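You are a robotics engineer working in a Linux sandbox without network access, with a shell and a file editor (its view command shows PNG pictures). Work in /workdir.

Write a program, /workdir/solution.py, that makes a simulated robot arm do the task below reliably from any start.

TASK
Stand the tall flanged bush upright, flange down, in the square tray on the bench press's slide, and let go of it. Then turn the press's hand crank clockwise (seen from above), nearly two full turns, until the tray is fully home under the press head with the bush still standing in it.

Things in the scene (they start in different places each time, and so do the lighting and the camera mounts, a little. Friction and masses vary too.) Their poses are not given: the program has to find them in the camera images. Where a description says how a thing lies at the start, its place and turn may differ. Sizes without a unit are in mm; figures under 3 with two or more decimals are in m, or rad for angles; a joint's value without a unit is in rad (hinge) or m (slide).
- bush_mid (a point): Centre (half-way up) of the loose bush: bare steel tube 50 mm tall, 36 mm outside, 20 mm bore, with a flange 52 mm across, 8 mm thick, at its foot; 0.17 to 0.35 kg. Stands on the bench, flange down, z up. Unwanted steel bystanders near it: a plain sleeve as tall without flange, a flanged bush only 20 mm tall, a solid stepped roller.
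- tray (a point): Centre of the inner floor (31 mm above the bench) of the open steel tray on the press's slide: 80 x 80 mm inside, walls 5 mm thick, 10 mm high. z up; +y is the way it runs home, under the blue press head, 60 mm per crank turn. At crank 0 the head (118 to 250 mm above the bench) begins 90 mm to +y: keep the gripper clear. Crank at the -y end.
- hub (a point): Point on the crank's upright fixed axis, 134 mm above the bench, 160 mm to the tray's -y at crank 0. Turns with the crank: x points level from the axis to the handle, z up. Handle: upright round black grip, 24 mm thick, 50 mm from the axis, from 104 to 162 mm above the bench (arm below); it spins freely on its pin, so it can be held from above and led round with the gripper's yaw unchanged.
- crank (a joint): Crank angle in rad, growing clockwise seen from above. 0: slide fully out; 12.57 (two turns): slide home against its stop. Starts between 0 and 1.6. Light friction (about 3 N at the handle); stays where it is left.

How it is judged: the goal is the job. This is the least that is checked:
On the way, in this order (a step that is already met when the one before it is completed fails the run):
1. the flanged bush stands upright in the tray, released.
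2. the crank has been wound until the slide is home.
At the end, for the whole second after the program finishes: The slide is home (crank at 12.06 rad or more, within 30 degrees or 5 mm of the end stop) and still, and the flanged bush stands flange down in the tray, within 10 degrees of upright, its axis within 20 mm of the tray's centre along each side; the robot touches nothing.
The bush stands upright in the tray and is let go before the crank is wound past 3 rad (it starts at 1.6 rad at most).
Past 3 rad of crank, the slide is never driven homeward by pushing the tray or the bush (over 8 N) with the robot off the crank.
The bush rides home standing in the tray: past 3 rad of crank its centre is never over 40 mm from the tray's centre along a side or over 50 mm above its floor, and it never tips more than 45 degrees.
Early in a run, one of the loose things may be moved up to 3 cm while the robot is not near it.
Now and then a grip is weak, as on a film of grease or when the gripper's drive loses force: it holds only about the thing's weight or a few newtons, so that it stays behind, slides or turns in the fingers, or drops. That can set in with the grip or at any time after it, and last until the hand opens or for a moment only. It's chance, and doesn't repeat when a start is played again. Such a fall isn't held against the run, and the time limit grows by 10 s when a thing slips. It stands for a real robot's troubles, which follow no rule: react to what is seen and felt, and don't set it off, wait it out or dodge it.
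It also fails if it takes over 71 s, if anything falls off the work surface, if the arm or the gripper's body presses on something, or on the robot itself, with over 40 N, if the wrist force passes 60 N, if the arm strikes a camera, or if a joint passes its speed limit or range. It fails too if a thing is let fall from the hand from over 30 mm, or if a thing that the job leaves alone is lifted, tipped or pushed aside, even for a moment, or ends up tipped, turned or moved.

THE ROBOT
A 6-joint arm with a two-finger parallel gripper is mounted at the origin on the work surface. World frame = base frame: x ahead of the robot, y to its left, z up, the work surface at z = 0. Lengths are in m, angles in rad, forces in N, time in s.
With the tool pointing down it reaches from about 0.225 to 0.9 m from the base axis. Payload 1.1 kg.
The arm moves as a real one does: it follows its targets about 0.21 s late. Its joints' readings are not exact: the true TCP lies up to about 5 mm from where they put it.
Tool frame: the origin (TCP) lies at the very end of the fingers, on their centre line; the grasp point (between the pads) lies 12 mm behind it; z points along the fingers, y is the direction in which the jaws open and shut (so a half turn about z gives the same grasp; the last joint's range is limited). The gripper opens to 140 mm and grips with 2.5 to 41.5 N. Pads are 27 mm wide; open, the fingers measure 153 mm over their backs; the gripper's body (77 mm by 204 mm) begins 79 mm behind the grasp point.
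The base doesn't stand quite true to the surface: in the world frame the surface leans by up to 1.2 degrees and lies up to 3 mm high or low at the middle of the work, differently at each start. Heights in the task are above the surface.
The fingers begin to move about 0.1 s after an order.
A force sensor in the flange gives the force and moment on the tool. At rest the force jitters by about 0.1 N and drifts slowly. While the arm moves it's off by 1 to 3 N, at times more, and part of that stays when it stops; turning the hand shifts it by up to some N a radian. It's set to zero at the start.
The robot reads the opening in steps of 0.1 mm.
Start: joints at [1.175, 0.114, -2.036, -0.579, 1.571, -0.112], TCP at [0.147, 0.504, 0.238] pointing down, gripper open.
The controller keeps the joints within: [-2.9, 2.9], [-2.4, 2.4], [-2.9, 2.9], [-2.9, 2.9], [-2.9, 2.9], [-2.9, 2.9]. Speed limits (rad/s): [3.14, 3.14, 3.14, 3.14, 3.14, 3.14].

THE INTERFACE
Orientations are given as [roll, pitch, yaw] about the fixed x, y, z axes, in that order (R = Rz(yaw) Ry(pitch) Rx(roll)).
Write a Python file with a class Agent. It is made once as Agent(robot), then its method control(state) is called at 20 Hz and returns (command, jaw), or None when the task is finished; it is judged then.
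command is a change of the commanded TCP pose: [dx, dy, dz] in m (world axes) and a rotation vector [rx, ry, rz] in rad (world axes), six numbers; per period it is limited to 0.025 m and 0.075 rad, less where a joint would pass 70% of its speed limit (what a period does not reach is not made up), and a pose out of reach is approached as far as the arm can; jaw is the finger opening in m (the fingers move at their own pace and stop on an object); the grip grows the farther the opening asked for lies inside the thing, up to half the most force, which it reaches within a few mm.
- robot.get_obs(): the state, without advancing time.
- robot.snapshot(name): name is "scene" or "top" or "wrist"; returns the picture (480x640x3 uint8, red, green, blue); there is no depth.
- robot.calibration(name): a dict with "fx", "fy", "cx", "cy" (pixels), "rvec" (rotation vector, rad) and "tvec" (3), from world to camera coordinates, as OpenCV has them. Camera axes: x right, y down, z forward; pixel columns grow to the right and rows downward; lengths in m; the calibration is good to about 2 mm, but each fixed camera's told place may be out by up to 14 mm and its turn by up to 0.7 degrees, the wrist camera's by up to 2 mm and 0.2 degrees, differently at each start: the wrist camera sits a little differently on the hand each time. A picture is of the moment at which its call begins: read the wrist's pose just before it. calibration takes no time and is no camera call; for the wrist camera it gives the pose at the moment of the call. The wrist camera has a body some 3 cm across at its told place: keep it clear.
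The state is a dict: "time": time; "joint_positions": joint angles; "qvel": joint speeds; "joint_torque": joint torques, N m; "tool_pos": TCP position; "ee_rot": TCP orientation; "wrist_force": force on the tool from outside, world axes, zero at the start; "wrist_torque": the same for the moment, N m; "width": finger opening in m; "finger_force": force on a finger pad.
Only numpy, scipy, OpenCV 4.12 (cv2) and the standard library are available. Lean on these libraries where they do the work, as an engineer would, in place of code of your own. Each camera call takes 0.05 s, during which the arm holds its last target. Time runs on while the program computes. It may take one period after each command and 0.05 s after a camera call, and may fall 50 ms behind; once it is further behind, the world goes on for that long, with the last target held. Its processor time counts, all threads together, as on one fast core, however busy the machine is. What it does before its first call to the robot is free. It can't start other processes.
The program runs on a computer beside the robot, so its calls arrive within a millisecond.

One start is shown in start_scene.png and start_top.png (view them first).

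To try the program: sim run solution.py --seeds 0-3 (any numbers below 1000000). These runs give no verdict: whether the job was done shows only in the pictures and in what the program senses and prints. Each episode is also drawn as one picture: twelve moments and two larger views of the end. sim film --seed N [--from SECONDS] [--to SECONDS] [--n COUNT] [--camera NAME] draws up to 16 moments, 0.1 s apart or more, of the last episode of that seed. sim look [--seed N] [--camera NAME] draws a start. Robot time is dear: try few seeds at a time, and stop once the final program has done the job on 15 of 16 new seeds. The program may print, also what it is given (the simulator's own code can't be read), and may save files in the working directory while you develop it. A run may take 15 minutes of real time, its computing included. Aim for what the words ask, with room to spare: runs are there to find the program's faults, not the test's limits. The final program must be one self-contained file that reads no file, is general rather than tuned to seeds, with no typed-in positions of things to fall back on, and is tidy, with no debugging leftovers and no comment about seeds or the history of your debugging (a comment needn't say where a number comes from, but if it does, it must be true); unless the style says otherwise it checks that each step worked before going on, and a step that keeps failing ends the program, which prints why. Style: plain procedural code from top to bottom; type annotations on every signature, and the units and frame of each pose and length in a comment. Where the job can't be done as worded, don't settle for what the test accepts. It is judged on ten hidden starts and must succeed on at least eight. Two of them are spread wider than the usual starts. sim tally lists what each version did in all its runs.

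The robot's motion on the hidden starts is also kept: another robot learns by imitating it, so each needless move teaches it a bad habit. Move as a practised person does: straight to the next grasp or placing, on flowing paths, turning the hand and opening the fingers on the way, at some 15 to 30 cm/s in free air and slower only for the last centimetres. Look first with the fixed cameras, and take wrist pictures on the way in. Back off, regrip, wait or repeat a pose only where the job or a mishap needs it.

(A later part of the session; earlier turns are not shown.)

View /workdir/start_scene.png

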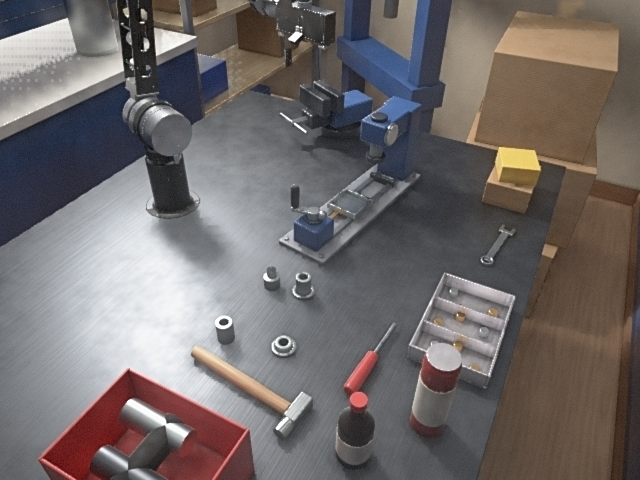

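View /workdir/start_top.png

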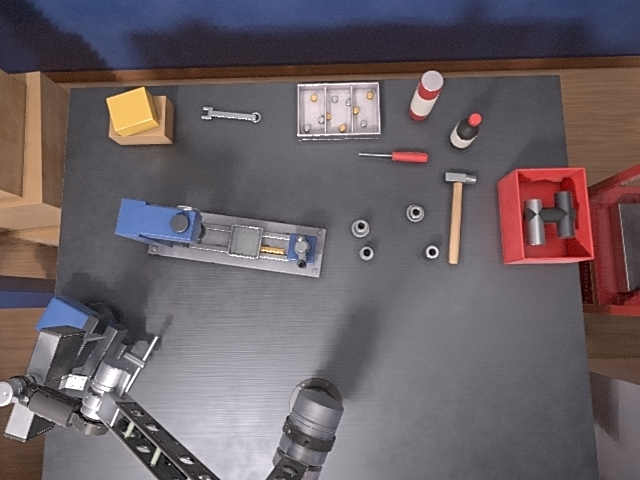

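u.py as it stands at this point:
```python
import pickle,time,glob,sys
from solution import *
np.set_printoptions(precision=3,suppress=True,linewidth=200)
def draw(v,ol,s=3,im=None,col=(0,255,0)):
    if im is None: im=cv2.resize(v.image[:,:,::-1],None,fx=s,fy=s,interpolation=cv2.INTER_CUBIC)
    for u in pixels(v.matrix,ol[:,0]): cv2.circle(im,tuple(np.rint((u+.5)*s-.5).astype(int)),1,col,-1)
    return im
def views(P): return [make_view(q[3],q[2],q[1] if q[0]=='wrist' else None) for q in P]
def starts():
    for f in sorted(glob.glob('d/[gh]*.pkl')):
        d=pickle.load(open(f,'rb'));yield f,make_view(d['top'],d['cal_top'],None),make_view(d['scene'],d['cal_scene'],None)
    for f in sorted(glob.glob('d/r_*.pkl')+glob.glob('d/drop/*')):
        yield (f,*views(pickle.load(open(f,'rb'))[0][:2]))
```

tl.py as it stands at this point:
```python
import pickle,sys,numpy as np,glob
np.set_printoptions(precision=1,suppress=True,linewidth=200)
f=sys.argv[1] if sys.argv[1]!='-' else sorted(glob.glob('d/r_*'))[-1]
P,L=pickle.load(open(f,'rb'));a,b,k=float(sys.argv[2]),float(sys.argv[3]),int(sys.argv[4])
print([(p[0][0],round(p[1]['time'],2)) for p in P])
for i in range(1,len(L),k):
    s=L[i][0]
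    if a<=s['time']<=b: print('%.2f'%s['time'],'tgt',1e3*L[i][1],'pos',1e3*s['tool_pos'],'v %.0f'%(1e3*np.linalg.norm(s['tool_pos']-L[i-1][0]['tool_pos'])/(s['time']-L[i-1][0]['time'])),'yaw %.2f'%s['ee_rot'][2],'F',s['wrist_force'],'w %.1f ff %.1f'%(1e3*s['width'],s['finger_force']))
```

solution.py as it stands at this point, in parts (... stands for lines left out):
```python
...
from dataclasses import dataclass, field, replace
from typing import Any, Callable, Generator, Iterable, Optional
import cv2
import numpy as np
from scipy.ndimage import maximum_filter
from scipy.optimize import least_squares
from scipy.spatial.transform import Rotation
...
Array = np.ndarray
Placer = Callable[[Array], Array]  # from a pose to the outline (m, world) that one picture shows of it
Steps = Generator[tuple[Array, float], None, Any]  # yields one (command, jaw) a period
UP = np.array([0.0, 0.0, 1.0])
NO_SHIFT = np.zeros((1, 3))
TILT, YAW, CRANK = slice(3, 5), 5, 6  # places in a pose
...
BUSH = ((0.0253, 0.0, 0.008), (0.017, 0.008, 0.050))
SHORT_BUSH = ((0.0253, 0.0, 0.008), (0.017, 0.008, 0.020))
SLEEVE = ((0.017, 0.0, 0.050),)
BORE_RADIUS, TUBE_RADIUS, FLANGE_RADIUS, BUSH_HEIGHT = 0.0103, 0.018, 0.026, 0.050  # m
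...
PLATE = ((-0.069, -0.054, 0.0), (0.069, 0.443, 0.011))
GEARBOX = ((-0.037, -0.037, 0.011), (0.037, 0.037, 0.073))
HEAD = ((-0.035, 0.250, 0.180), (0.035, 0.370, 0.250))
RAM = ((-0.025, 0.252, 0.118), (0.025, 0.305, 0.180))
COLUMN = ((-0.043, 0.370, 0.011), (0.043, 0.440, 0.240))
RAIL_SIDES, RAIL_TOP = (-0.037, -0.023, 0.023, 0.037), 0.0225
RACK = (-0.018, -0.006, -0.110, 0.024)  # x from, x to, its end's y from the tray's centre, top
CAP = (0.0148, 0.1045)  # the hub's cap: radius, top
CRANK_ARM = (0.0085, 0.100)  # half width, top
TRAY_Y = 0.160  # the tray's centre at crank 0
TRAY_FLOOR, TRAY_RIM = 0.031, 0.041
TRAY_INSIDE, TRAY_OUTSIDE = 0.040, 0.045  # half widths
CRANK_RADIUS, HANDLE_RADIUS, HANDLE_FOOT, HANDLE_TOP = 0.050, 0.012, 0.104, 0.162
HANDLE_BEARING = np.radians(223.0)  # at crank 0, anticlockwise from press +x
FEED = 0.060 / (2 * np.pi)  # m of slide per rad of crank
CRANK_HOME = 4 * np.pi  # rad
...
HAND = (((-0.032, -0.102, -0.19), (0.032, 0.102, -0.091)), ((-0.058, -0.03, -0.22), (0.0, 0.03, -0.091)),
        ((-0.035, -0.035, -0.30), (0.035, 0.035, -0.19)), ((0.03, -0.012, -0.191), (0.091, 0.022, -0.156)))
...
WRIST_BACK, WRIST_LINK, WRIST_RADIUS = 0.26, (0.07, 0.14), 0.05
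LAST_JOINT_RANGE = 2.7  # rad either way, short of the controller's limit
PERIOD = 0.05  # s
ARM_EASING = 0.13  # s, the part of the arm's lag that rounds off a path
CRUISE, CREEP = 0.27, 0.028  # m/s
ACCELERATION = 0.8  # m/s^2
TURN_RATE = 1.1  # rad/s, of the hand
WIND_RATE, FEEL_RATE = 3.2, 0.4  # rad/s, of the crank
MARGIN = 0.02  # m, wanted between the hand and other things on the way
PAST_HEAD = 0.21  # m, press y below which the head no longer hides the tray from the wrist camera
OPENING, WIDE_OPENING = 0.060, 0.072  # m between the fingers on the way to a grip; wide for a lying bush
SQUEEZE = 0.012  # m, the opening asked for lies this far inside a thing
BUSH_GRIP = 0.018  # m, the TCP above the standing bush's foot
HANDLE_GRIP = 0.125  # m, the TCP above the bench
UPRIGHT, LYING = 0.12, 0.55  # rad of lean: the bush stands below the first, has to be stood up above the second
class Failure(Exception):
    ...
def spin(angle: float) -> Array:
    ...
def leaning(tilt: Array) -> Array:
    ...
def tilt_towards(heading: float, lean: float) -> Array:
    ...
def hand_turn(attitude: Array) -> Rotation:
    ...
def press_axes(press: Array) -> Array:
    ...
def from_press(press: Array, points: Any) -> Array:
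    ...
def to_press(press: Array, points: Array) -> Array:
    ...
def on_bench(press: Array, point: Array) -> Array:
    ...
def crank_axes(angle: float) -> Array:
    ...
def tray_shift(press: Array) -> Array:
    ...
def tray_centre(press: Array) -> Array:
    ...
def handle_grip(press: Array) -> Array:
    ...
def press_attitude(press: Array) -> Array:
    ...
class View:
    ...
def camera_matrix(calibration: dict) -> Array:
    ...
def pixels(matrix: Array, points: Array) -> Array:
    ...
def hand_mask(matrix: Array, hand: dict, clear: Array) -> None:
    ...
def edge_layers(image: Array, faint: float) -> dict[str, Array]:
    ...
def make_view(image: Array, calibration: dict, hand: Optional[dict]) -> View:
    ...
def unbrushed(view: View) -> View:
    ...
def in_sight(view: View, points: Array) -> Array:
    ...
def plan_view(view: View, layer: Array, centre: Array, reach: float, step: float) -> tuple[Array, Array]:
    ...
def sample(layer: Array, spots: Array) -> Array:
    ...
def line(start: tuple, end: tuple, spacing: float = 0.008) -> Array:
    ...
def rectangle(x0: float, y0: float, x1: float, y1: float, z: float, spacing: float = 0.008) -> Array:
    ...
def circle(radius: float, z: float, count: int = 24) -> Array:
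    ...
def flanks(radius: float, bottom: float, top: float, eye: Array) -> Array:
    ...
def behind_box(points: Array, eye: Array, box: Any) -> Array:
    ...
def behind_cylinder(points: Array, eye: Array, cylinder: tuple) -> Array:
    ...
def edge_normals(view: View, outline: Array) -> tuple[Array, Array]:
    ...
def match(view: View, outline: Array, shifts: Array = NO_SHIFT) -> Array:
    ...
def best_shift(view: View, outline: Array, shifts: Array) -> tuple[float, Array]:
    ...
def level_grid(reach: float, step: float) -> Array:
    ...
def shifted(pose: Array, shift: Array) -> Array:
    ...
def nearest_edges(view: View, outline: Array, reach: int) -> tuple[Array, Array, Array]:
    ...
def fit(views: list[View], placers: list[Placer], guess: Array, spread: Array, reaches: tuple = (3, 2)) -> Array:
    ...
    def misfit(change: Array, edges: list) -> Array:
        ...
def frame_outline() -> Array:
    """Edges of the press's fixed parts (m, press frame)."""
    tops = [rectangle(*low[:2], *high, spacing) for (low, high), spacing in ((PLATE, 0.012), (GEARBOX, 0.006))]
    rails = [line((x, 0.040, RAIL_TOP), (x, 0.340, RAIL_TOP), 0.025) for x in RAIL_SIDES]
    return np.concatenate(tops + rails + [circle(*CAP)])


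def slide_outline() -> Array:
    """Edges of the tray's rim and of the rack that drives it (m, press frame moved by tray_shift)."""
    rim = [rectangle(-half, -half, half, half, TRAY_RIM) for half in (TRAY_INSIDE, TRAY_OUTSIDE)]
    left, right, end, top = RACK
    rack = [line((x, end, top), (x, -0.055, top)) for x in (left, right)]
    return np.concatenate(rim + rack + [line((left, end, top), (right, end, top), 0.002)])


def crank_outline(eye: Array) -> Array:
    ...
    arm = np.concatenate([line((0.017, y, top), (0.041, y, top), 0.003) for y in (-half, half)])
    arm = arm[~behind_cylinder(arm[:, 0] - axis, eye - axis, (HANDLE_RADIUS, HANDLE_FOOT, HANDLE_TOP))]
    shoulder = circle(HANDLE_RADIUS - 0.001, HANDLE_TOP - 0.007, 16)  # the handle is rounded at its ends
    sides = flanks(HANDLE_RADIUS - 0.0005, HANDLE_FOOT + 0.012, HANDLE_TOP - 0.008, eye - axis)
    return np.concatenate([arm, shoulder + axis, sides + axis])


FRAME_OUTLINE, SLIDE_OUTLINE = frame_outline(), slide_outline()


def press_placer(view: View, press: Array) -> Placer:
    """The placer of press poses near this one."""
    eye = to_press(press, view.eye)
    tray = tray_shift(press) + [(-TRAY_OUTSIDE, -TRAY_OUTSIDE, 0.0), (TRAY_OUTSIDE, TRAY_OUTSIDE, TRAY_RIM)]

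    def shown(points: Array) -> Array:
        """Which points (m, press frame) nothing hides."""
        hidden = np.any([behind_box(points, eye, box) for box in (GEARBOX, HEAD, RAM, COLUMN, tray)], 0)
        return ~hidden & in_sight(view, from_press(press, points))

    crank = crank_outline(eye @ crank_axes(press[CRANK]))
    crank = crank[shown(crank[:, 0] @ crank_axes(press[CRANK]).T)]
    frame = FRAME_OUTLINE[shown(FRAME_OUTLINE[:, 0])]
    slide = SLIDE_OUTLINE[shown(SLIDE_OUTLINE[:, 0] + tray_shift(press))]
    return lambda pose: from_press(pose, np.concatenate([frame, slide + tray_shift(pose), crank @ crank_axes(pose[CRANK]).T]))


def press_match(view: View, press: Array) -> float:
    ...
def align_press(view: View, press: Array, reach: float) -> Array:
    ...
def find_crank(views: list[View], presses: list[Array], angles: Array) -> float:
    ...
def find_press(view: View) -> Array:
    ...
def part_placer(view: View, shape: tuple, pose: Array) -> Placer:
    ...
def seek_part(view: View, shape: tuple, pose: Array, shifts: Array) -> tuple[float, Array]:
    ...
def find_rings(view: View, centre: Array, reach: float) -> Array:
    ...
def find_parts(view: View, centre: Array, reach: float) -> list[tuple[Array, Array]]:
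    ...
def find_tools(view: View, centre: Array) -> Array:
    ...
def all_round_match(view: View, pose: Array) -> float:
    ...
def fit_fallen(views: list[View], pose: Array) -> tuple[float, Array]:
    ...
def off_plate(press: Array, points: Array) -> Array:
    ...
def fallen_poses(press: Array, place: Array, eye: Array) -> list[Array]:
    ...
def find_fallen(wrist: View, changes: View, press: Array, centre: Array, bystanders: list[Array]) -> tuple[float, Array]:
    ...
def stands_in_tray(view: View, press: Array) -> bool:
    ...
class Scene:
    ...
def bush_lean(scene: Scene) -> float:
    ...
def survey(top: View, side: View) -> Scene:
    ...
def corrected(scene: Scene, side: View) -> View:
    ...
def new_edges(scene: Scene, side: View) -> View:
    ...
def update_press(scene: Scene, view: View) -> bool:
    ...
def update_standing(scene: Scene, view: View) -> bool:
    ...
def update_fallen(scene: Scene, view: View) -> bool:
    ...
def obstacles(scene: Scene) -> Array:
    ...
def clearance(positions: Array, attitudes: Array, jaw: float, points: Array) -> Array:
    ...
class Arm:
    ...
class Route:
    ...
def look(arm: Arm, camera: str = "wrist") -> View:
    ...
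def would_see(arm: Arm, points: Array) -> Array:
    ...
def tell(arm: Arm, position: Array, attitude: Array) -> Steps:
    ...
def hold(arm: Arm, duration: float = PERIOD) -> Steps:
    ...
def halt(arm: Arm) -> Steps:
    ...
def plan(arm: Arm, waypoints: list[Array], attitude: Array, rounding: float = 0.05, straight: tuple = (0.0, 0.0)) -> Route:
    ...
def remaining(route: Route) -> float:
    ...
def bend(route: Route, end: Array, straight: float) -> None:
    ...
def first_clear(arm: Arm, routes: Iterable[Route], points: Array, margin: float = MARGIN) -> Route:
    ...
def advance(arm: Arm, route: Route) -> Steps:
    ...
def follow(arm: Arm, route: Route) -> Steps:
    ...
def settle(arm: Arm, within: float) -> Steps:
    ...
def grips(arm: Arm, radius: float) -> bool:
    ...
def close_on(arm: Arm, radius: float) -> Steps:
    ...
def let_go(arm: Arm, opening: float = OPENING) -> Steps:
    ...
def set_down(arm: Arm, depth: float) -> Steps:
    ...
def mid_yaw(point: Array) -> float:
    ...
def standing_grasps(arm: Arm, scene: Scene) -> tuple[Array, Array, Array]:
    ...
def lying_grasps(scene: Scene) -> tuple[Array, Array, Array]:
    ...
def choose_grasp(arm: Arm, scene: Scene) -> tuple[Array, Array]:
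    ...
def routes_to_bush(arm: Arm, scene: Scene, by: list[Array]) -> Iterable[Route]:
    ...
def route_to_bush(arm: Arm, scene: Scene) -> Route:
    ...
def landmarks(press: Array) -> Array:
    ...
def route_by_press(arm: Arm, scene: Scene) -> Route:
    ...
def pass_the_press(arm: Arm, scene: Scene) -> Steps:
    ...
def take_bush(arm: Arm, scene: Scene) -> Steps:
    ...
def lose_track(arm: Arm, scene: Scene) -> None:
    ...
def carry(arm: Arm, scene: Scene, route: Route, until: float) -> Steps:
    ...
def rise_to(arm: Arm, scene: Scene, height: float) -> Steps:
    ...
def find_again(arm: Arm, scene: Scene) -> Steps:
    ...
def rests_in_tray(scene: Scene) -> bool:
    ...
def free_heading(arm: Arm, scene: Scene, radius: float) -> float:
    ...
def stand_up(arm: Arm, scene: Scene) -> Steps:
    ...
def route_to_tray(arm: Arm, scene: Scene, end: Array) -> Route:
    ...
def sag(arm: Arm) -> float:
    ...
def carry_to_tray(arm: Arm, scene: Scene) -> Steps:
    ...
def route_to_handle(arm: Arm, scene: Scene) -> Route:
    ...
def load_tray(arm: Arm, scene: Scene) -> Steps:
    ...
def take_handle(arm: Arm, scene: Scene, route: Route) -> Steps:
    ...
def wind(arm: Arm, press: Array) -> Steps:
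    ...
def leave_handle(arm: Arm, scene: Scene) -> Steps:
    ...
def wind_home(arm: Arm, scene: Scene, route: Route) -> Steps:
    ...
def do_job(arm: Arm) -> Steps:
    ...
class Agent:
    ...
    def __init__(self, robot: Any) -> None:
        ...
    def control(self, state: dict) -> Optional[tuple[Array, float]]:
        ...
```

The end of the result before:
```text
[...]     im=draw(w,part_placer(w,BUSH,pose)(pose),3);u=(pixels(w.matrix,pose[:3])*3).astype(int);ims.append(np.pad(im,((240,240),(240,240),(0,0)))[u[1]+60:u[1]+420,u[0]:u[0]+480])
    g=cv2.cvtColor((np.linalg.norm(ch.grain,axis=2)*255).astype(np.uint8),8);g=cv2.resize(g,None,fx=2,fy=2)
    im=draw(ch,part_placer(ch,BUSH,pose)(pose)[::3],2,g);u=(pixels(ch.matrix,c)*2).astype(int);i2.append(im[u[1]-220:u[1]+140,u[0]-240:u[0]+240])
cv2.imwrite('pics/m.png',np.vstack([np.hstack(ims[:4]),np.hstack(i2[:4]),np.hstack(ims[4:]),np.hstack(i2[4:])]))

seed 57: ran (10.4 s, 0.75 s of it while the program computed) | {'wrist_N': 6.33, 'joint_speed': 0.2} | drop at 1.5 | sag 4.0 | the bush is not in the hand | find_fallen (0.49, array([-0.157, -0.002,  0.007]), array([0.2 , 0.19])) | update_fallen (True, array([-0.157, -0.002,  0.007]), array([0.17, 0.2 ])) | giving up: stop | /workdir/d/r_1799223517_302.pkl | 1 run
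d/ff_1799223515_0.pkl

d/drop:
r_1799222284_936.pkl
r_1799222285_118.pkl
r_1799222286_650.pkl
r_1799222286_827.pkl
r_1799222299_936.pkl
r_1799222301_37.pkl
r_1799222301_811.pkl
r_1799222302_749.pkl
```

```bash
cd /workdir && cat > t10.py <<'E'
from u import *
f='d/r_1799223517_302.pkl'
P,L=pickle.load(open(f,'rb'));V=views(P);print([(i,p[0][0],round(p[1]['time'],2)) for i,p in enumerate(P)])
s=survey(V[0],V[1]);print(update_press(s,V[2]),update_press(s,V[3]))
si=[i for i,p in enumerate(P) if p[0]=='scene'][1]
c=on_bench(s.press,P[si-3][1]['tool_pos']);ch=new_edges(s,V[si]);w=unbrushed(V[si-1])
sc,pose=find_fallen(w,ch,s.press,c,s.bystanders);print(sc,to_press(s.press,pose[:3]),pose[3:],to_press(s.press,c),all_round_match(w,pose),all_round_match(ch,pose))
def crop(im,u,r=200): return np.pad(im,((r,r),(r,r),(0,0)))[u[1]:u[1]+2*r,u[0]:u[0]+2*r]
u=(pixels(w.matrix,pose[:3])*4).astype(int);a=crop(draw(w,part_placer(w,BUSH,pose)(pose),4),u)
g=cv2.resize(cv2.cvtColor((np.linalg.norm(w.grain,axis=2)*255).astype(np.uint8),8),None,fx=4,fy=4);b=crop(g,u)
u=(pixels(ch.matrix,pose[:3])*4).astype(int);cc=crop(draw(ch,part_placer(ch,BUSH,pose)(pose),4),u)
g=cv2.resize(cv2.cvtColor((np.linalg.norm(ch.grain,axis=2)*255).astype(np.uint8),8),None,fx=4,fy=4);d=crop(g,u)
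cv2.imwrite('pics/m.png',np.hstack([a,b,cc,d]))
E
python3 t10.py
```

View /workdir/pics/m.png

```text
[(0, 't', 0.0), (1, 's', 0.05), (2, 'w', 2.45), (3, 'w', 2.85), (4, 'w', 3.15), (5, 'w', 3.45), (6, 'w', 3.75), (7, 'w', 5.35), (8, 'w', 7.3), (9, 'w', 8.15), (10, 's', 8.2), (11, 'w', 8.9), (12, 't', 8.95), (13, 's', 9.0), (14, 'w', 9.05)]
True True
0.06384028874869581 [-0.119 -0.38   0.011] [0.301 0.335] [-0.083 -0.299  0.   ] 0.0 0.06384028874869581
```

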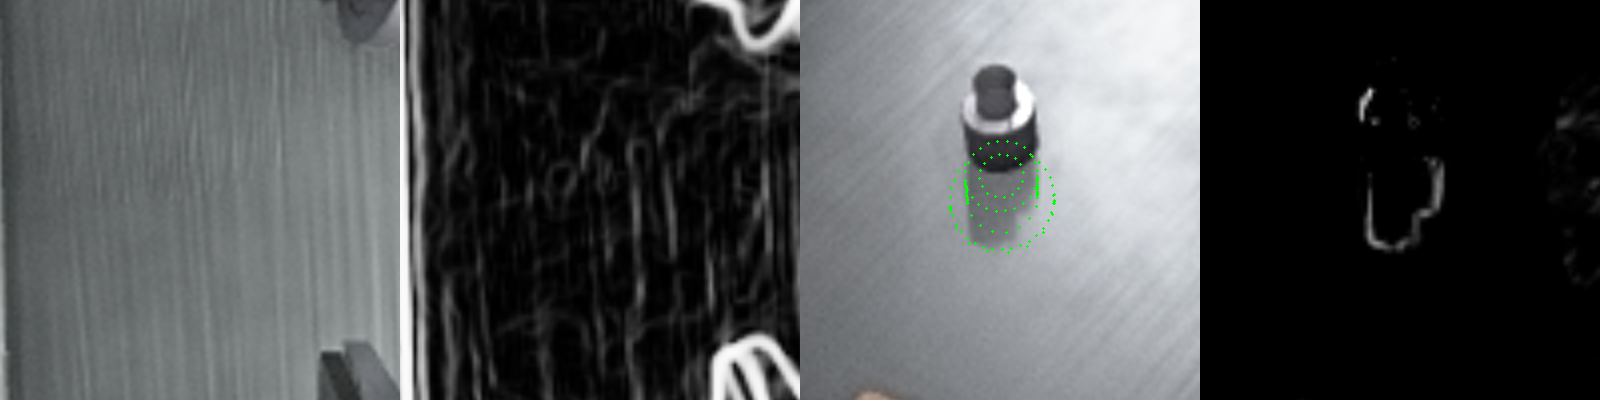

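```bash
cd /workdir && sed -i "s/P\[si-3\]/P[si-2]/" t10.py && python3 t10.py
```

View /workdir/pics/m.png

```text
[(0, 't', 0.0), (1, 's', 0.05), (2, 'w', 2.45), (3, 'w', 2.85), (4, 'w', 3.15), (5, 'w', 3.45), (6, 'w', 3.75), (7, 'w', 5.35), (8, 'w', 7.3), (9, 'w', 8.15), (10, 's', 8.2), (11, 'w', 8.9), (12, 't', 8.95), (13, 's', 9.0), (14, 'w', 9.05)]
True True
0.49863991870267177 [-0.157 -0.002  0.007] [0.192 0.187] [-0.101  0.063 -0.   ] 0.255904825488604 0.24273509321406775
```

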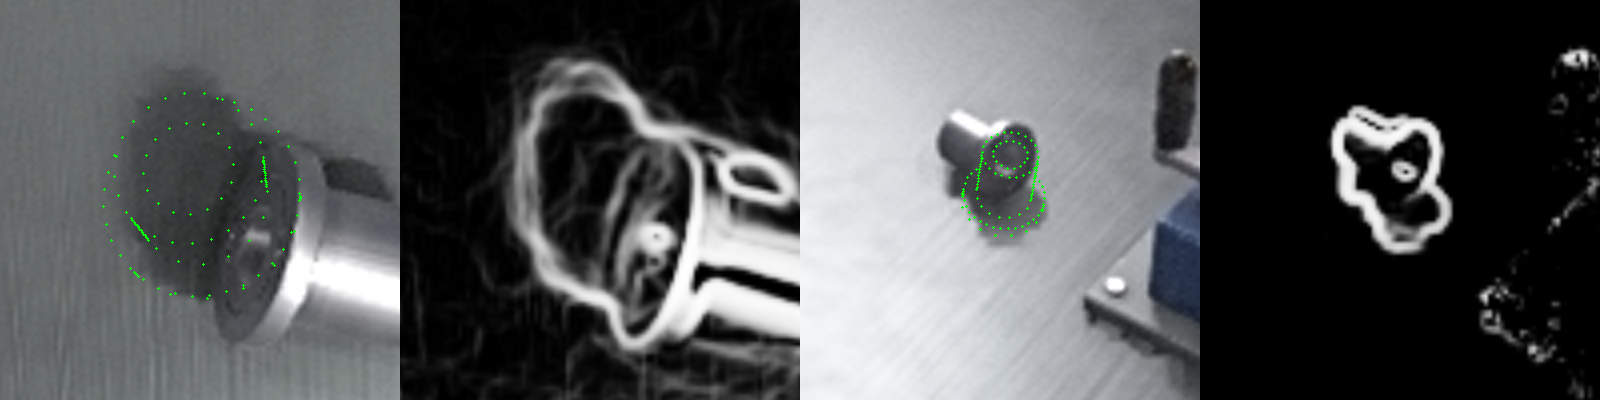

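```bash
cd /workdir && cat >> t10.py <<'E'
press=s.press
blurred = [replace(view, grain=cv2.GaussianBlur(view.grain, (0, 0), 1.0)) for view in (w, ch)]
places = c + level_grid(0.2, 0.01)
novelty = cv2.GaussianBlur(np.linalg.norm(ch.grain, axis=2), (0, 0), 6)
amounts = sample(novelty, pixels(ch.matrix, places[None] + FLANGE_RADIUS * UP))[0]
for _ in range(4):
    place = places[amounts.argmax()];print(to_press(press,place),amounts.max())
    amounts[np.linalg.norm(places - place, axis=1) < 0.035] = 0
tr=[]
place=from_press(press,[-0.185,0.01,0]);shifts=level_grid(0.04,0.003)
for pose in fallen_poses(press, place, ch.eye):
    scores = sum(match(view, part_placer(view, BUSH, pose)(pose), shifts) for view in blurred)
    pose = shifted(pose, shifts[scores.argmax()]);pre=sum(all_round_match(view, pose) for view in blurred)
    sc,p=fit_fallen([ch,w],pose);tr.append((sc+all_round_match(ch,p),sc,pre,p))
tr.sort(key=lambda t:-t[0])
for t in tr[:8]: print('%.2f %.2f %.2f'%t[:3],to_press(press,t[3][:3]),t[3][3:],np.linalg.norm(t[3][3:]))
ims=[]
for t in tr[:4]:
    pose=t[3]
    u=(pixels(w.matrix,pose[:3])*4).astype(int);a=crop(draw(w,part_placer(w,BUSH,pose)(pose),4),u)
    u=(pixels(ch.matrix,pose[:3])*4).astype(int);cc=crop(draw(ch,part_placer(ch,BUSH,pose)(pose),4),u);ims.append(np.vstack([a,cc]))
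cv2.imwrite('pics/m.png',np.hstack(ims))
E
python3 t10.py
```

View /workdir/pics/m.png

```text
[(0, 't', 0.0), (1, 's', 0.05), (2, 'w', 2.45), (3, 'w', 2.85), (4, 'w', 3.15), (5, 'w', 3.45), (6, 'w', 3.75), (7, 'w', 5.35), (8, 'w', 7.3), (9, 'w', 8.15), (10, 's', 8.2), (11, 'w', 8.9), (12, 't', 8.95), (13, 's', 9.0), (14, 'w', 9.05)]
True True
0.49863991870267177 [-0.157 -0.002  0.007] [0.192 0.187] [-0.101  0.063 -0.   ] 0.255904825488604 0.24273509321406775
[-0.199  0.025  0.001] 0.41290623
[-0.186 -0.014  0.001] 0.32813865
[-0.158  0.018  0.   ] 0.30783796
[-0.143 -0.041  0.001] 0.29426983
0.56 0.27 0.27 [-0.202  0.009  0.016] [-1.57   0.912] 1.8160905516595682
0.45 0.25 0.37 [-0.162  0.005  0.022] [-0.392 -1.708] 1.7528959557970514
0.44 0.23 0.39 [-0.157 -0.002  0.007] [0.234 0.184] 0.29730895810914326
0.44 0.19 0.33 [-0.158 -0.001 -0.001] [-0.043  0.079] 0.08958479485006471
0.43 0.19 0.22 [-0.151 -0.004  0.007] [0.216 0.008] 0.21626837083458134
0.40 0.20 0.26 [-0.171 -0.026  0.031] [-1.358  0.61 ] 1.4882441906931734
0.39 0.15 0.23 [-0.19  -0.013  0.029] [-1.154  1.161] 1.636927834422983
0.38 0.13 0.31 [-0.169  0.008  0.021] [-0.925 -1.528] 1.7856013603229643
```

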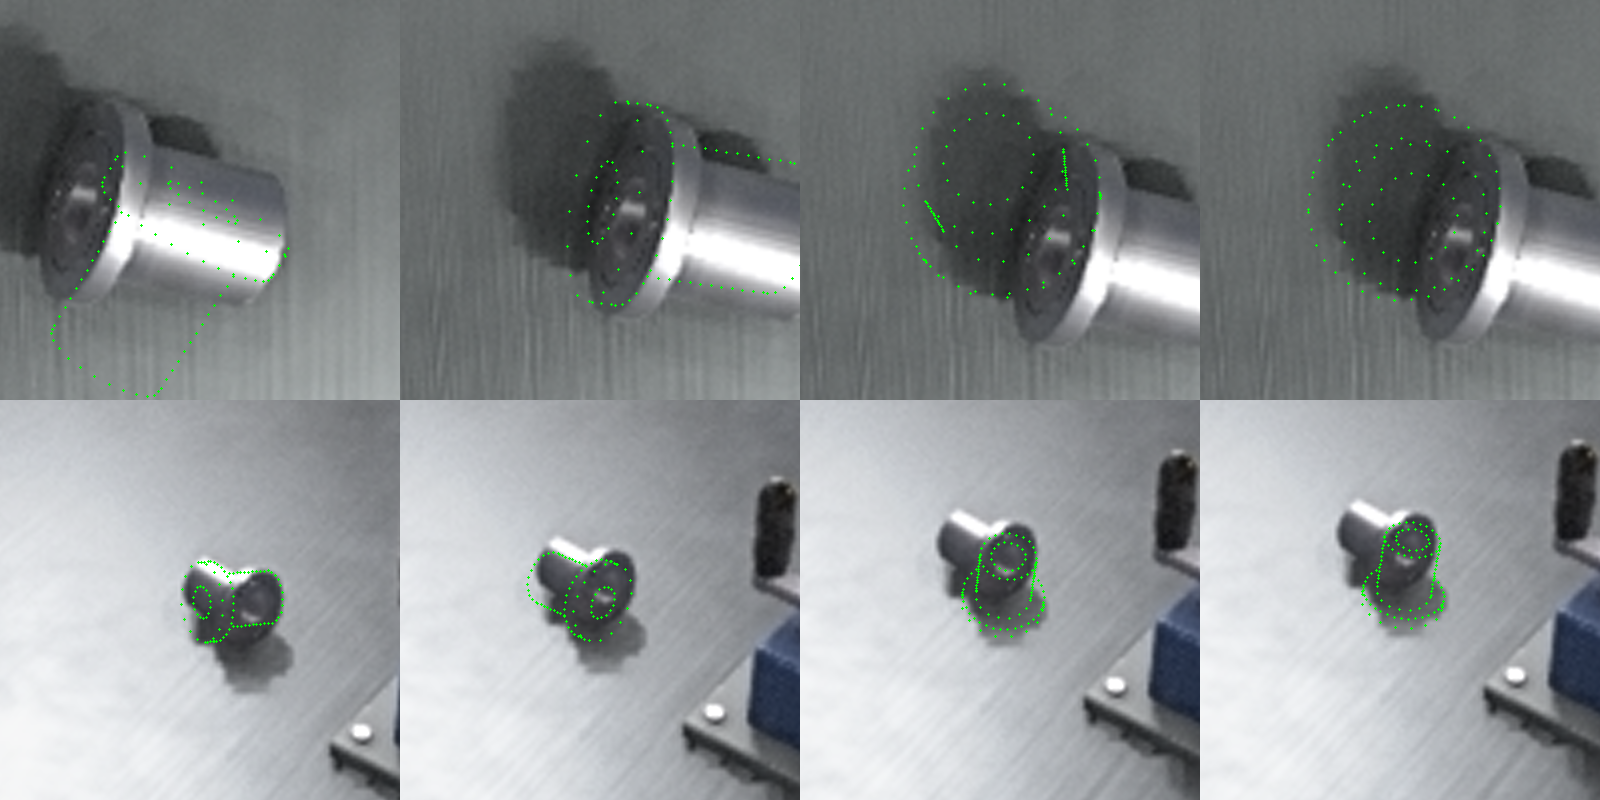

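```bash
cd /workdir && cat > t11.py <<'E'
from u import *
f='d/r_1799223517_302.pkl'
P,L=pickle.load(open(f,'rb'));V=views(P)
s=survey(V[0],V[1]);print(s.press,s.side_press,press_match(V[1],s.side_press));print(update_press(s,V[2]),s.press,update_press(s,V[3]),s.press)
for i in (4,5,6): print(update_standing(s,V[i]),s.bush)
cs=corrected(s,V[1])
a=draw(cs,press_placer(cs,s.press)(s.press),3);a=draw(cs,part_placer(cs,BUSH,s.bush)(s.bush),3,a)
b=draw(V[9],press_placer(V[9],s.press)(s.press),2)
cv2.imwrite('pics/m.png',np.hstack([a[300:1260,500:1700],b[:,100:800]]))
E
python3 t11.py
```

View /workdir/pics/m.png

```text
[ 0.59   0.031  0.    -0.    -0.001 -0.083  1.   ] [ 0.583  0.013  0.    -0.002 -0.003 -0.093  0.998] 0.46257665753364563
True [ 0.583  0.03   0.002  0.002 -0.002 -0.08   0.76 ] True [ 0.583  0.03   0.002  0.004 -0.004 -0.079  0.764]
True [ 0.478 -0.278 -0.     0.004 -0.004]
True [ 0.477 -0.278 -0.002  0.004 -0.004]
True [ 0.477 -0.278 -0.002  0.004 -0.004]
```

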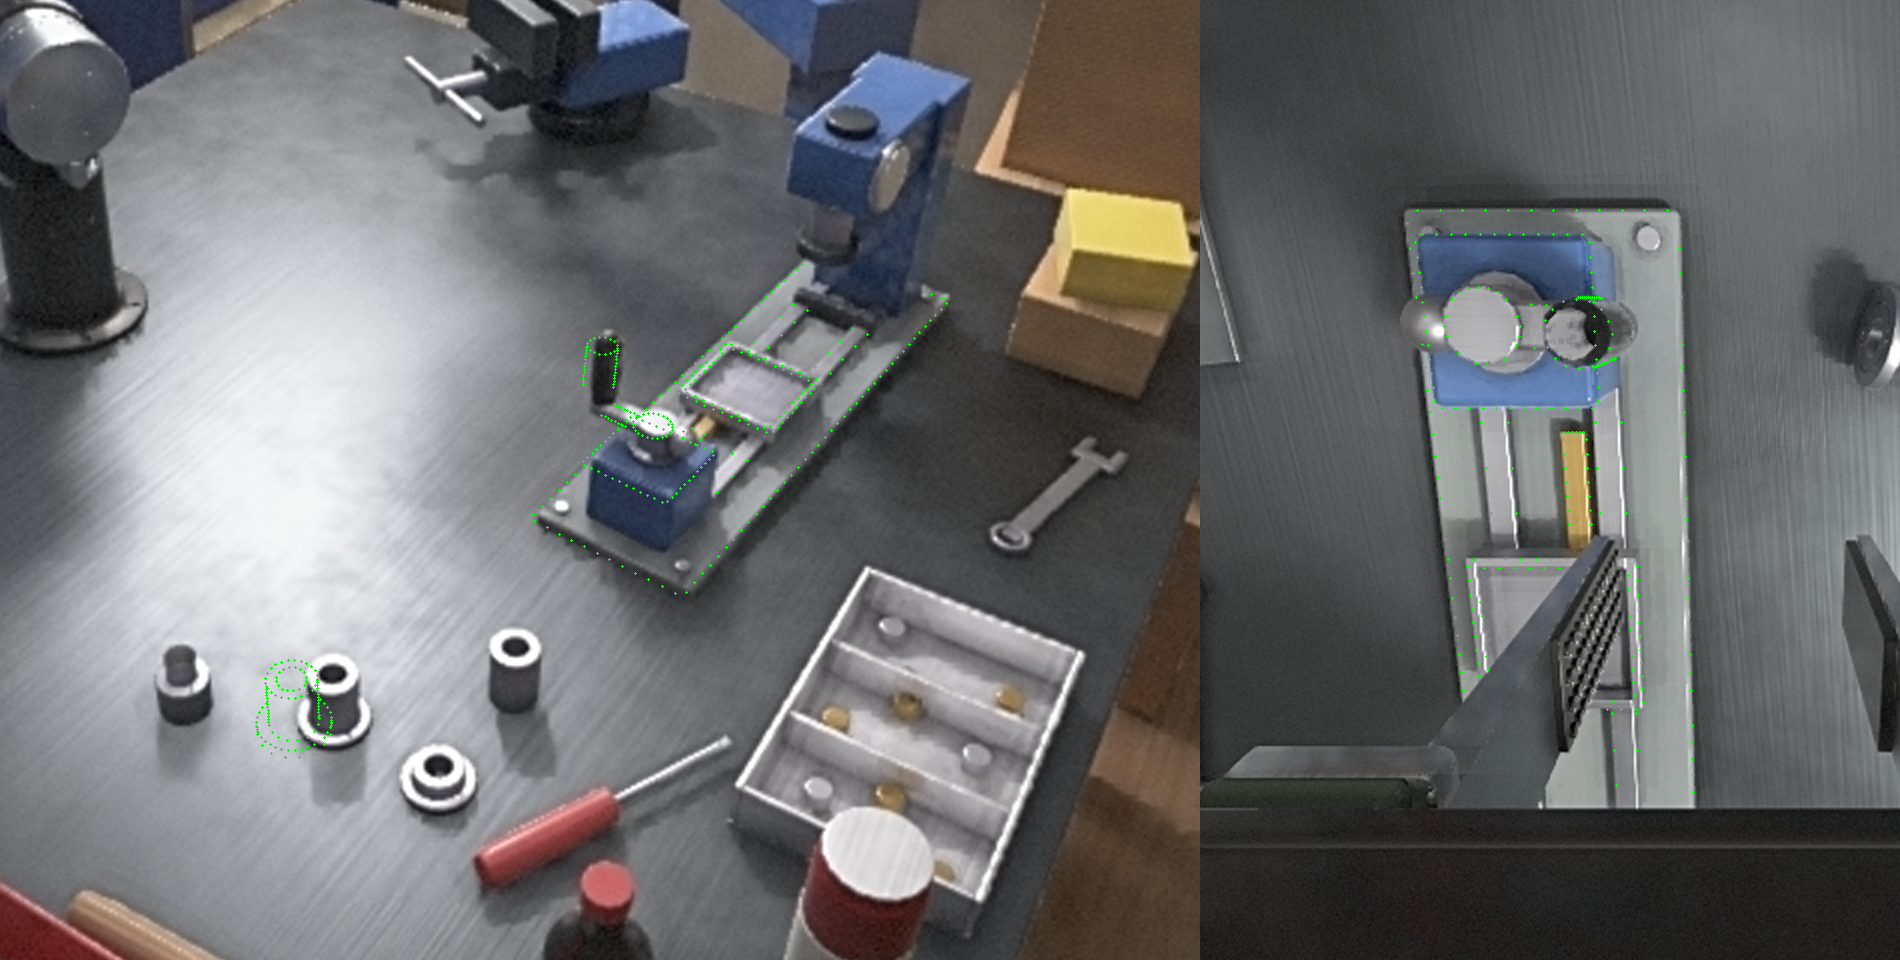

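```bash
cd /workdir && cat > t12.py <<'E'
from u import *
import solution as S
out=[]
for f in sorted(glob.glob('d/r_*')+glob.glob('d/old/r_*')+glob.glob('d/drop/*')):
    P,L=pickle.load(open(f,'rb'))
    tg=min([l[0]['time'] for l in L if l[0]['finger_force']>10],default=99)
    P=[p for p in P if p[1]['time']<tg]
    if len(P)<5: continue
    key=int(P[0][3].sum())
    if key in [o[0] for o in out]: continue
    V=views(P)
    t=time.process_time()
    try: s=survey(V[0],V[1])
    except Failure as e: print(f,e);continue
    t=time.process_time()-t
    for v in V[2:4]:
        if in_sight(v,landmarks(s.press)).all(): update_press(s,v)
    if not s.press_views: continue
    for v in V[-3:]: update_standing(s,v)
    cs=corrected(s,V[1]);e=[]
    sh=level_grid(0.02,0.001)
    for foot in s.bystanders+[s.bush[:3]]:
        sc,p=max((seek_part(cs,shape,np.r_[foot,s.press[TILT]],sh) for shape in (BUSH,SHORT_BUSH,SLEEVE)),key=lambda t:t[0])
        if sc>0.45: e.append(1e3*np.linalg.norm(p[:3]-foot))
    out.append((key,min(e,default=99),np.median(e) if e else 99))
    print(f[-18:],'t%.2f'%t,'m %.2f %.2f %.2f'%(press_match(V[0],s.press),press_match(V[1],s.side_press),press_match(s.press_views[-1],s.press)),np.round(e),(s.side_press-s.press)[3:6])
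print(np.mean([o[1] for o in out]),np.median([o[2] for o in out]),np.mean([o[2] for o in out]))
E
python3 t12.py
```

```text
1799222284_936.pkl t0.13 m 0.53 0.43 0.70 [1. 2. 2.] [ 0.001 -0.005 -0.003]
1799222285_118.pkl t0.13 m 0.34 0.51 0.73 [4. 6.] [ 0.003  0.003 -0.018]
1799222286_650.pkl t0.13 m 0.09 0.46 0.61 [ 7.  5. 20.] [ 0.006 -0.01  -0.01 ]
1799222286_827.pkl t0.13 m 0.15 0.48 0.73 [ 3.  5. 19.] [ 0.002  0.003 -0.012]
1799222299_936.pkl t0.13 m 0.12 0.63 0.68 [5. 6.] [-0.006  0.002  0.009]
_1799222301_37.pkl t0.13 m 0.14 0.45 0.74 [ 4.  3. 20.] [-0.002 -0.006 -0.014]
1799222301_811.pkl t0.13 m 0.27 0.48 0.66 [4. 3.] [-0.007  0.007  0.004]
1799222302_749.pkl t0.13 m 0.12 0.45 0.32 [7. 1. 5.] [-0.001 -0.003  0.005]
1799222023_315.pkl t0.12 m 0.18 0.48 0.66 [ 7. 11. 20.] [-0.005  0.008  0.004]
1799222187_473.pkl t0.13 m 0.52 0.61 0.69 [2. 6. 5.] [-0.01  -0.002  0.012]
_1799222228_28.pkl t0.13 m 0.49 0.40 0.69 [ 3.  4. 20.] [ 0.    -0.005  0.004]
1799222410_828.pkl t0.13 m 0.08 0.58 0.68 [ 6. 10. 20.] [-0.002  0.005  0.011]
1799222413_228.pkl t0.13 m 0.33 0.50 0.40 [ 0.  1. 17.] [ 0.    -0.003 -0.012]
1799222413_504.pkl t0.13 m 0.24 0.62 0.30 [2. 1.] [-0.002  0.005  0.006]
1799222416_588.pkl t0.13 m 0.13 0.49 0.59 [13.  3.  3. 17.] [-0.001  0.01  -0.011]
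1799222420_610.pkl t0.13 m 0.57 0.35 0.57 [9.] [-0.001  0.003 -0.005]
1799222430_946.pkl t0.13 m 0.32 0.37 0.70 [3. 3. 5.] [-0.    -0.003  0.005]
1799222435_278.pkl t0.12 m 0.32 0.51 0.68 [ 1.  3. 20.] [-0.006 -0.003 -0.005]
1799222436_631.pkl t0.12 m 0.53 0.41 0.70 [ 3.  5. 18.] [ 0.002 -0.005 -0.009]
1799222440_602.pkl t0.12 m 0.55 0.50 0.55 [13. 11. 11.] [-0.001  0.001 -0.014]
1799222442_458.pkl t0.12 m 0.13 0.36 0.63 [14. 15.] [ 0.012  0.009 -0.003]
1799222449_966.pkl t0.12 m 0.42 0.43 0.72 [2. 4. 1.] [-0.007  0.002 -0.001]
1799222459_842.pkl t0.12 m 0.07 0.62 0.48 [6. 7.] [-0.003 -0.007 -0.004]
1799223065_463.pkl t0.11 m 0.18 0.45 0.69 [1. 1. 0.] [-0.003  0.001 -0.004]
1799223094_107.pkl t0.12 m 0.37 0.53 0.71 [ 4.  4. 20.] [ 0.006  0.004 -0.003]
1799223094_259.pkl t0.12 m 0.29 0.43 0.47 [ 2.  1. 16.] [ 0.007  0.003 -0.008]
1799223094_429.pkl t0.11 m 0.23 0.57 0.46 [2. 0.] [ 0.004  0.001 -0.007]
_1799223113_83.pkl t0.12 m 0.04 0.45 0.64 [ 9.  4. 18.] [ 0.003 -0.005  0.01 ]
1799223298_427.pkl t0.12 m 0.11 0.47 0.75 [ 3.  5. 20.] [ 0.001 -0.007  0.005]
1799223304_518.pkl t0.12 m 0.05 0.56 0.68 [2. 4. 3.] [ 0.    -0.003 -0.004]
1799223305_390.pkl t0.12 m 0.35 0.59 0.52 [ 2.  1. 20.] [ 0.008  0.006 -0.004]
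1799223327_660.pkl t0.12 m 0.14 0.50 0.45 [4. 4.] [-0.001  0.    -0.   ]
1799223331_576.pkl t0.12 m 0.16 0.50 0.42 [ 7.  4. 20.] [-0.    -0.003  0.01 ]
1799223345_686.pkl t0.12 m 0.14 0.45 0.60 [ 4.  3. 20.] [-0.001 -0.003  0.001]
1799223347_462.pkl t0.12 m 0.07 0.49 0.63 [3. 1.] [-0.006 -0.    -0.003]
1799223517_302.pkl t0.12 m 0.30 0.46 0.65 [10.  9. 13.] [-0.006  0.001 -0.014]
3.655135629660142 4.736067977499793 5.255704002797147
```

```bash
cd /workdir && cp solution.py v12.py && python3 - <<'E'
s=open('solution.py').read()
s=s.replace('''def slide_outline() -> Array:''','''def side_outline() -> Array:
    """Edges of the plate and the gearbox that show only from the side (m, press frame)."""
    feet = [rectangle(*low[:2], *high[:2], low[2], 0.012) for low, high in (PLATE, GEARBOX)]
    (x0, y0, bottom), (x1, y1, top) = GEARBOX
    return np.concatenate(feet + [line((x, y, bottom), (x, y, top)) for x in (x0, x1) for y in (y0, y1)])


def slide_outline() -> Array:''')
s=s.replace('FRAME_OUTLINE, SLIDE_OUTLINE = frame_outline(), slide_outline()','FRAME_OUTLINE, SIDE_OUTLINE, SLIDE_OUTLINE = frame_outline(), side_outline(), slide_outline()')
s=s.replace('for box in (GEARBOX, HEAD, RAM, COLUMN, tray)], 0)','for box in (PLATE, GEARBOX, HEAD, RAM, COLUMN, tray)], 0)')
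s=s.replace('''    frame = FRAME_OUTLINE[shown(FRAME_OUTLINE[:, 0])]
''','''    frame = np.concatenate([FRAME_OUTLINE, SIDE_OUTLINE]) if np.hypot(*eye[:2]) > 0.8 * eye[2] else FRAME_OUTLINE
    frame = frame[shown(frame[:, 0])]
''')
open('solution.py','w').write(s)
E
python3 t12.py; python3 - <<'E'
from u import *
P,L=pickle.load(open('d/r_1799223517_302.pkl','rb'));V=views(P);print(V[0].eye,V[1].eye)
E
```

```text
1799222284_936.pkl t0.13 m 0.53 0.47 0.70 [4. 1. 3.] [ 0.001 -0.005 -0.008]
1799222285_118.pkl t0.12 m 0.34 0.55 0.73 [ 4.  4. 20.] [ 0.003  0.002 -0.018]
1799222286_650.pkl t0.13 m 0.09 0.52 0.61 [ 8.  7. 20.] [ 0.006 -0.009 -0.008]
1799222286_827.pkl t0.13 m 0.15 0.50 0.73 [ 5.  7. 18.] [ 0.002  0.003 -0.01 ]
1799222299_936.pkl t0.12 m 0.12 0.61 0.68 [4. 7.] [-0.006  0.002  0.011]
_1799222301_37.pkl t0.13 m 0.14 0.51 0.74 [ 2.  2. 20.] [-0.002 -0.006 -0.013]
1799222301_811.pkl t0.13 m 0.27 0.51 0.66 [ 6.  5. 20.] [-0.008  0.007  0.006]
1799222302_749.pkl t0.12 m 0.12 0.47 0.32 [7. 2. 6.] [-0.001 -0.003  0.007]
1799222023_315.pkl t0.13 m 0.18 0.51 0.66 [ 5.  9. 20.] [-0.005  0.008  0.007]
1799222187_473.pkl t0.12 m 0.52 0.59 0.69 [2. 6. 5.] [-0.01  -0.002  0.014]
_1799222228_28.pkl t0.12 m 0.49 0.42 0.69 [ 6.  7. 20.] [ 0.    -0.006  0.004]
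1799222410_828.pkl t0.13 m 0.08 0.59 0.68 [ 8. 12. 20.] [-0.002  0.005  0.012]
1799222413_228.pkl t0.12 m 0.33 0.48 0.40 [ 0.  2. 17.] [ 0.    -0.003 -0.009]
1799222413_504.pkl t0.12 m 0.24 0.58 0.30 [3. 2.] [-0.002  0.005  0.007]
1799222416_588.pkl t0.12 m 0.13 0.53 0.59 [16.  0.  1. 18.] [-0.002  0.009 -0.009]
1799222420_610.pkl t0.12 m 0.57 0.33 0.57 [12.] [-0.002  0.003  0.001]
1799222430_946.pkl t0.12 m 0.32 0.47 0.70 [4. 6. 4.] [ 0.    -0.003  0.005]
1799222435_278.pkl t0.12 m 0.32 0.53 0.68 [ 2.  4. 20.] [-0.006 -0.002 -0.003]
1799222436_631.pkl t0.12 m 0.53 0.46 0.70 [ 6.  5. 17.] [ 0.003 -0.005 -0.01 ]
1799222440_602.pkl t0.12 m 0.55 0.55 0.55 [13. 11. 12.] [-0.001  0.001 -0.016]
1799222442_458.pkl t0.12 m 0.13 0.51 0.63 [3. 1.] [ 0.007  0.01  -0.004]
1799222449_966.pkl t0.12 m 0.42 0.48 0.72 [5. 3. 2.] [-0.007  0.002  0.001]
1799222459_842.pkl t0.12 m 0.07 0.61 0.48 [6. 7.] [-0.003 -0.007 -0.001]
1799223065_463.pkl t0.12 m 0.18 0.51 0.69 [1. 0. 1.] [-0.003  0.001 -0.002]
1799223094_107.pkl t0.12 m 0.37 0.53 0.71 [ 4.  4. 20.] [ 0.006  0.003 -0.004]
1799223094_259.pkl t0.12 m 0.29 0.43 0.47 [ 1.  1. 17.] [ 0.007  0.003 -0.007]
1799223094_429.pkl t0.12 m 0.23 0.61 0.46 [4. 4.] [ 0.003  0.002 -0.004]
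_1799223113_83.pkl t0.12 m 0.04 0.47 0.64 [10.  3. 19.] [ 0.003 -0.005  0.006]
1799223298_427.pkl t0.12 m 0.11 0.54 0.75 [10. 11. 17.] [ 0.001 -0.006  0.005]
1799223304_518.pkl t0.12 m 0.05 0.57 0.68 [2. 1. 2.] [-0.    -0.005 -0.002]
1799223305_390.pkl t0.12 m 0.35 0.56 0.52 [ 2.  1. 20.] [ 0.007  0.006 -0.002]
1799223327_660.pkl t0.12 m 0.14 0.51 0.45 [5. 2.] [-0.     0.    -0.002]
1799223331_576.pkl t0.12 m 0.16 0.53 0.42 [ 5.  4. 20.] [ 0.    -0.002  0.009]
1799223345_686.pkl t0.12 m 0.14 0.41 0.60 [ 3.  3. 20.] [-0.001 -0.002  0.005]
1799223347_462.pkl t0.12 m 0.07 0.49 0.63 [4. 2.] [-0.006 -0.    -0.002]
1799223517_302.pkl t0.13 m 0.30 0.54 0.65 [ 4.  3. 13. 20.] [-0.008  0.003 -0.006]
3.791351910515197 4.736067977499793 5.467674467250359
[ 0.263 -0.04   1.242] [ 0.912 -0.842  0.833]
```

```bash
cd /workdir && cp v12.py solution.py && python3 - <<'E'
import pickle,glob,numpy as np
for f in sorted(glob.glob('d/old/r_*')):
    P,L=pickle.load(open(f,'rb'))
    w=np.array([l[0]['width'] for l in L]);ff=np.array([l[0]['finger_force'] for l in L]);j=np.array([l[4] for l in L]);t=np.array([l[0]['time'] for l in L])
    weak=(j<0.03)&(np.roll(j,10)<0.03)&(ff<15)
    if weak.any(): print(f,t[weak][[0,-1]],weak.sum(),ff[weak][:12].round(1),(1e3*w[weak][:12]).round(1))
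E
```

```text
d/old/r_1799223113_83.pkl [4.5333 4.7833] 6 [12.8 11.8 11.7 11.7 11.7  0. ] [34.6 34.6 34.6 34.6 34.4 31.5]
d/old/r_1799223224_118.pkl [5.5167 5.7167] 5 [0. 0. 0. 0. 0.] [38.2 39.3 39.7 39.9 35.3]
d/old/r_1799223227_827.pkl [5.9667 6.1667] 5 [0. 0. 0. 0. 0.] [38.2 39.3 39.7 39.9 35.3]
d/old/r_1799223237_650.pkl [6.45 6.65] 5 [0. 0. 0. 0. 0.] [38.3 39.5 39.7 39.9 35.3]
d/old/r_1799223238_936.pkl [5.4083 5.6083] 5 [0. 0. 0. 0. 0.] [38.3 39.5 39.7 39.9 35.3]
```

```bash
cd /workdir && python3 tl.py d/old/r_1799223113_83.pkl 3.9 5.6 1 | cut -c1-150
```

```text
[('t', 0.0), ('s', 0.05), ('w', 1.63), ('w', 2.28), ('w', 2.58), ('w', 2.88), ('w', 3.18), ('w', 3.48), ('w', 5.63), ('w', 5.68), ('w', 5.93), ('w', 7
3.93 tgt [ 386.8 -246.    19.8] pos [ 386.7 -245.    36.8] v 147 yaw -1.41 F [-4.7 -2.6 -1.1] w 60.0 ff 0.0
3.98 tgt [ 386.8 -246.    19.8] pos [ 386.5 -245.    31.4] v 108 yaw -1.41 F [-5.3 -2.4 -0.1] w 60.0 ff 0.0
4.03 tgt [ 386.8 -246.    19.8] pos [ 386.4 -245.1   27.7] v 74 yaw -1.41 F [-4.6 -2.5  0.4] w 60.0 ff 0.0
4.08 tgt [ 386.8 -246.    19.8] pos [ 386.6 -245.3   25.4] v 46 yaw -1.41 F [-5.1 -2.7  0.1] w 60.0 ff 0.0
4.13 tgt [ 386.8 -246.    19.8] pos [ 386.8 -245.5   24.1] v 28 yaw -1.41 F [-5.4 -2.4  0.4] w 60.0 ff 0.0
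4.18 tgt [ 386.8 -246.    19.8] pos [ 387.1 -245.7   23.3] v 17 yaw -1.41 F [-5.  -2.6  0.3] w 55.3 ff 0.0
4.23 tgt [ 386.8 -246.    19.8] pos [ 387.2 -245.9   22.8] v 11 yaw -1.41 F [-5.5 -2.3  0.1] w 46.5 ff 0.0
4.28 tgt [ 386.8 -246.    19.8] pos [ 387.3 -245.9   22.4] v 8 yaw -1.41 F [-4.4  1.1  4.2] w 36.6 ff 15.1
4.33 tgt [ 386.8 -246.1   21.8] pos [ 387.5 -246.2   22.4] v 7 yaw -1.41 F [-6.6 -1.7  4.7] w 36.3 ff 20.8
4.38 tgt [ 386.8 -246.1   25.8] pos [ 387.7 -246.3   22.4] v 4 yaw -1.41 F [-6.9 -1.5  6.4] w 36.3 ff 20.8
4.43 tgt [ 386.8 -246.1   31.8] pos [ 387.7 -246.4   22.4] v 1 yaw -1.41 F [-6.5 -1.9  6. ] w 36.3 ff 20.8
4.48 tgt [ 386.8 -246.1   39.8] pos [ 387.5 -246.2   22.5] v 6 yaw -1.41 F [-5.4 -2.9  0. ] w 36.3 ff 20.7
4.53 tgt [ 386.7 -246.1   49.8] pos [ 386.6 -245.5   23. ] v 24 yaw -1.41 F [-5.5 -2.3 -1.7] w 34.6 ff 12.8
4.58 tgt [ 386.7 -245.9   60.8] pos [ 386.1 -245.    25.3] v 49 yaw -1.41 F [-5.3 -2.7 -2.4] w 34.6 ff 11.8
4.63 tgt [ 386.7 -244.2   69.3] pos [ 385.6 -244.6   29.6] v 87 yaw -1.41 F [-4.8 -3.2 -1.1] w 34.6 ff 11.7
4.68 tgt [ 386.7 -240.5   76.7] pos [ 385.3 -244.3   35.7] v 122 yaw -1.41 F [-5.3 -2.4 -1.9] w 34.6 ff 11.7
4.73 tgt [ 386.7 -234.4   83. ] pos [ 385.3 -244.3   43.4] v 154 yaw -1.41 F [-5.7 -3.8 -1.3] w 34.4 ff 11.7
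4.78 tgt [ 386.7 -225.9   88.2] pos [ 385.5 -244.1   51.9] v 170 yaw -1.41 F [-5.1 -4.4 -0.6] w 31.5 ff 0.0
4.83 tgt [ 386.7 -225.9   88.2] pos [ 386.1 -243.    60.5] v 175 yaw -1.41 F [-5.  -4.3 -0.7] w 26.6 ff 0.0
4.88 tgt [ 386.7 -225.9   88.2] pos [ 386.6 -240.4   68.7] v 170 yaw -1.41 F [-5.2 -3.  -0.6] w 24.9 ff 0.0
4.93 tgt [ 386.7 -225.9   88.2] pos [ 387.4 -237.1   75.9] v 161 yaw -1.41 F [-4.8 -2.3 -0.2] w 24.3 ff 0.0
4.98 tgt [ 386.7 -225.9   88.2] pos [ 387.8 -233.9   81.4] v 126 yaw -1.41 F [-5.7 -2.7  0.1] w 29.1 ff 0.0
5.03 tgt [ 386.7 -225.9   88.2] pos [ 387.8 -231.3   84.8] v 86 yaw -1.41 F [-4.6 -2.9  0.3] w 37.7 ff 0.0
5.08 tgt [ 386.7 -225.9   90.2] pos [ 387.5 -229.3   86.5] v 54 yaw -1.41 F [-4.8 -3.7  0.2] w 48.0 ff 0.0
5.13 tgt [ 386.7 -225.9   94.2] pos [ 387.2 -227.9   87.3] v 33 yaw -1.41 F [-5.1 -3.1  0.3] w 55.7 ff 0.0
5.18 tgt [ 386.7 -225.9  100.2] pos [ 386.9 -226.8   87.6] v 23 yaw -1.41 F [-5. -3. -0.] w 58.5 ff 0.0
5.23 tgt [ 386.7 -225.9  108.2] pos [ 386.5 -226.    88.2] v 22 yaw -1.41 F [-4.9 -2.9 -0.6] w 59.5 ff 0.0
5.28 tgt [ 386.7 -225.9  117.4] pos [ 385.8 -225.1   89.5] v 34 yaw -1.41 F [-4.4 -2.5 -1. ] w 59.8 ff 0.0
5.33 tgt [ 386.7 -225.9  124.2] pos [ 385.2 -224.5   92.3] v 58 yaw -1.41 F [-5.1 -2.6 -1.3] w 59.9 ff 0.0
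5.38 tgt [ 386.7 -225.9  129. ] pos [ 385.2 -224.3   97. ] v 94 yaw -1.41 F [-6.5 -2.3 -1.3] w 60.0 ff 0.0
5.43 tgt [ 386.7 -225.9  131.3] pos [ 385.5 -224.4  103.1] v 123 yaw -1.41 F [-5.7 -2.2 -0.5] w 60.0 ff 0.0
5.48 tgt [ 386.7 -225.9  132.7] pos [ 386.  -224.5  109.9] v 135 yaw -1.41 F [-5.6 -2.5  0.1] w 60.0 ff 0.0
5.53 tgt [ 386.7 -225.9  133.5] pos [ 386.5 -224.6  116.4] v 130 yaw -1.41 F [-5.7 -2.6 -0.2] w 60.0 ff 0.0
5.58 tgt [ 386.7 -225.9  133.5] pos [ 386.9 -224.7  121.8] v 109 yaw -1.41 F [-4.4 -2.5  0.8] w 60.0 ff 0.0
```

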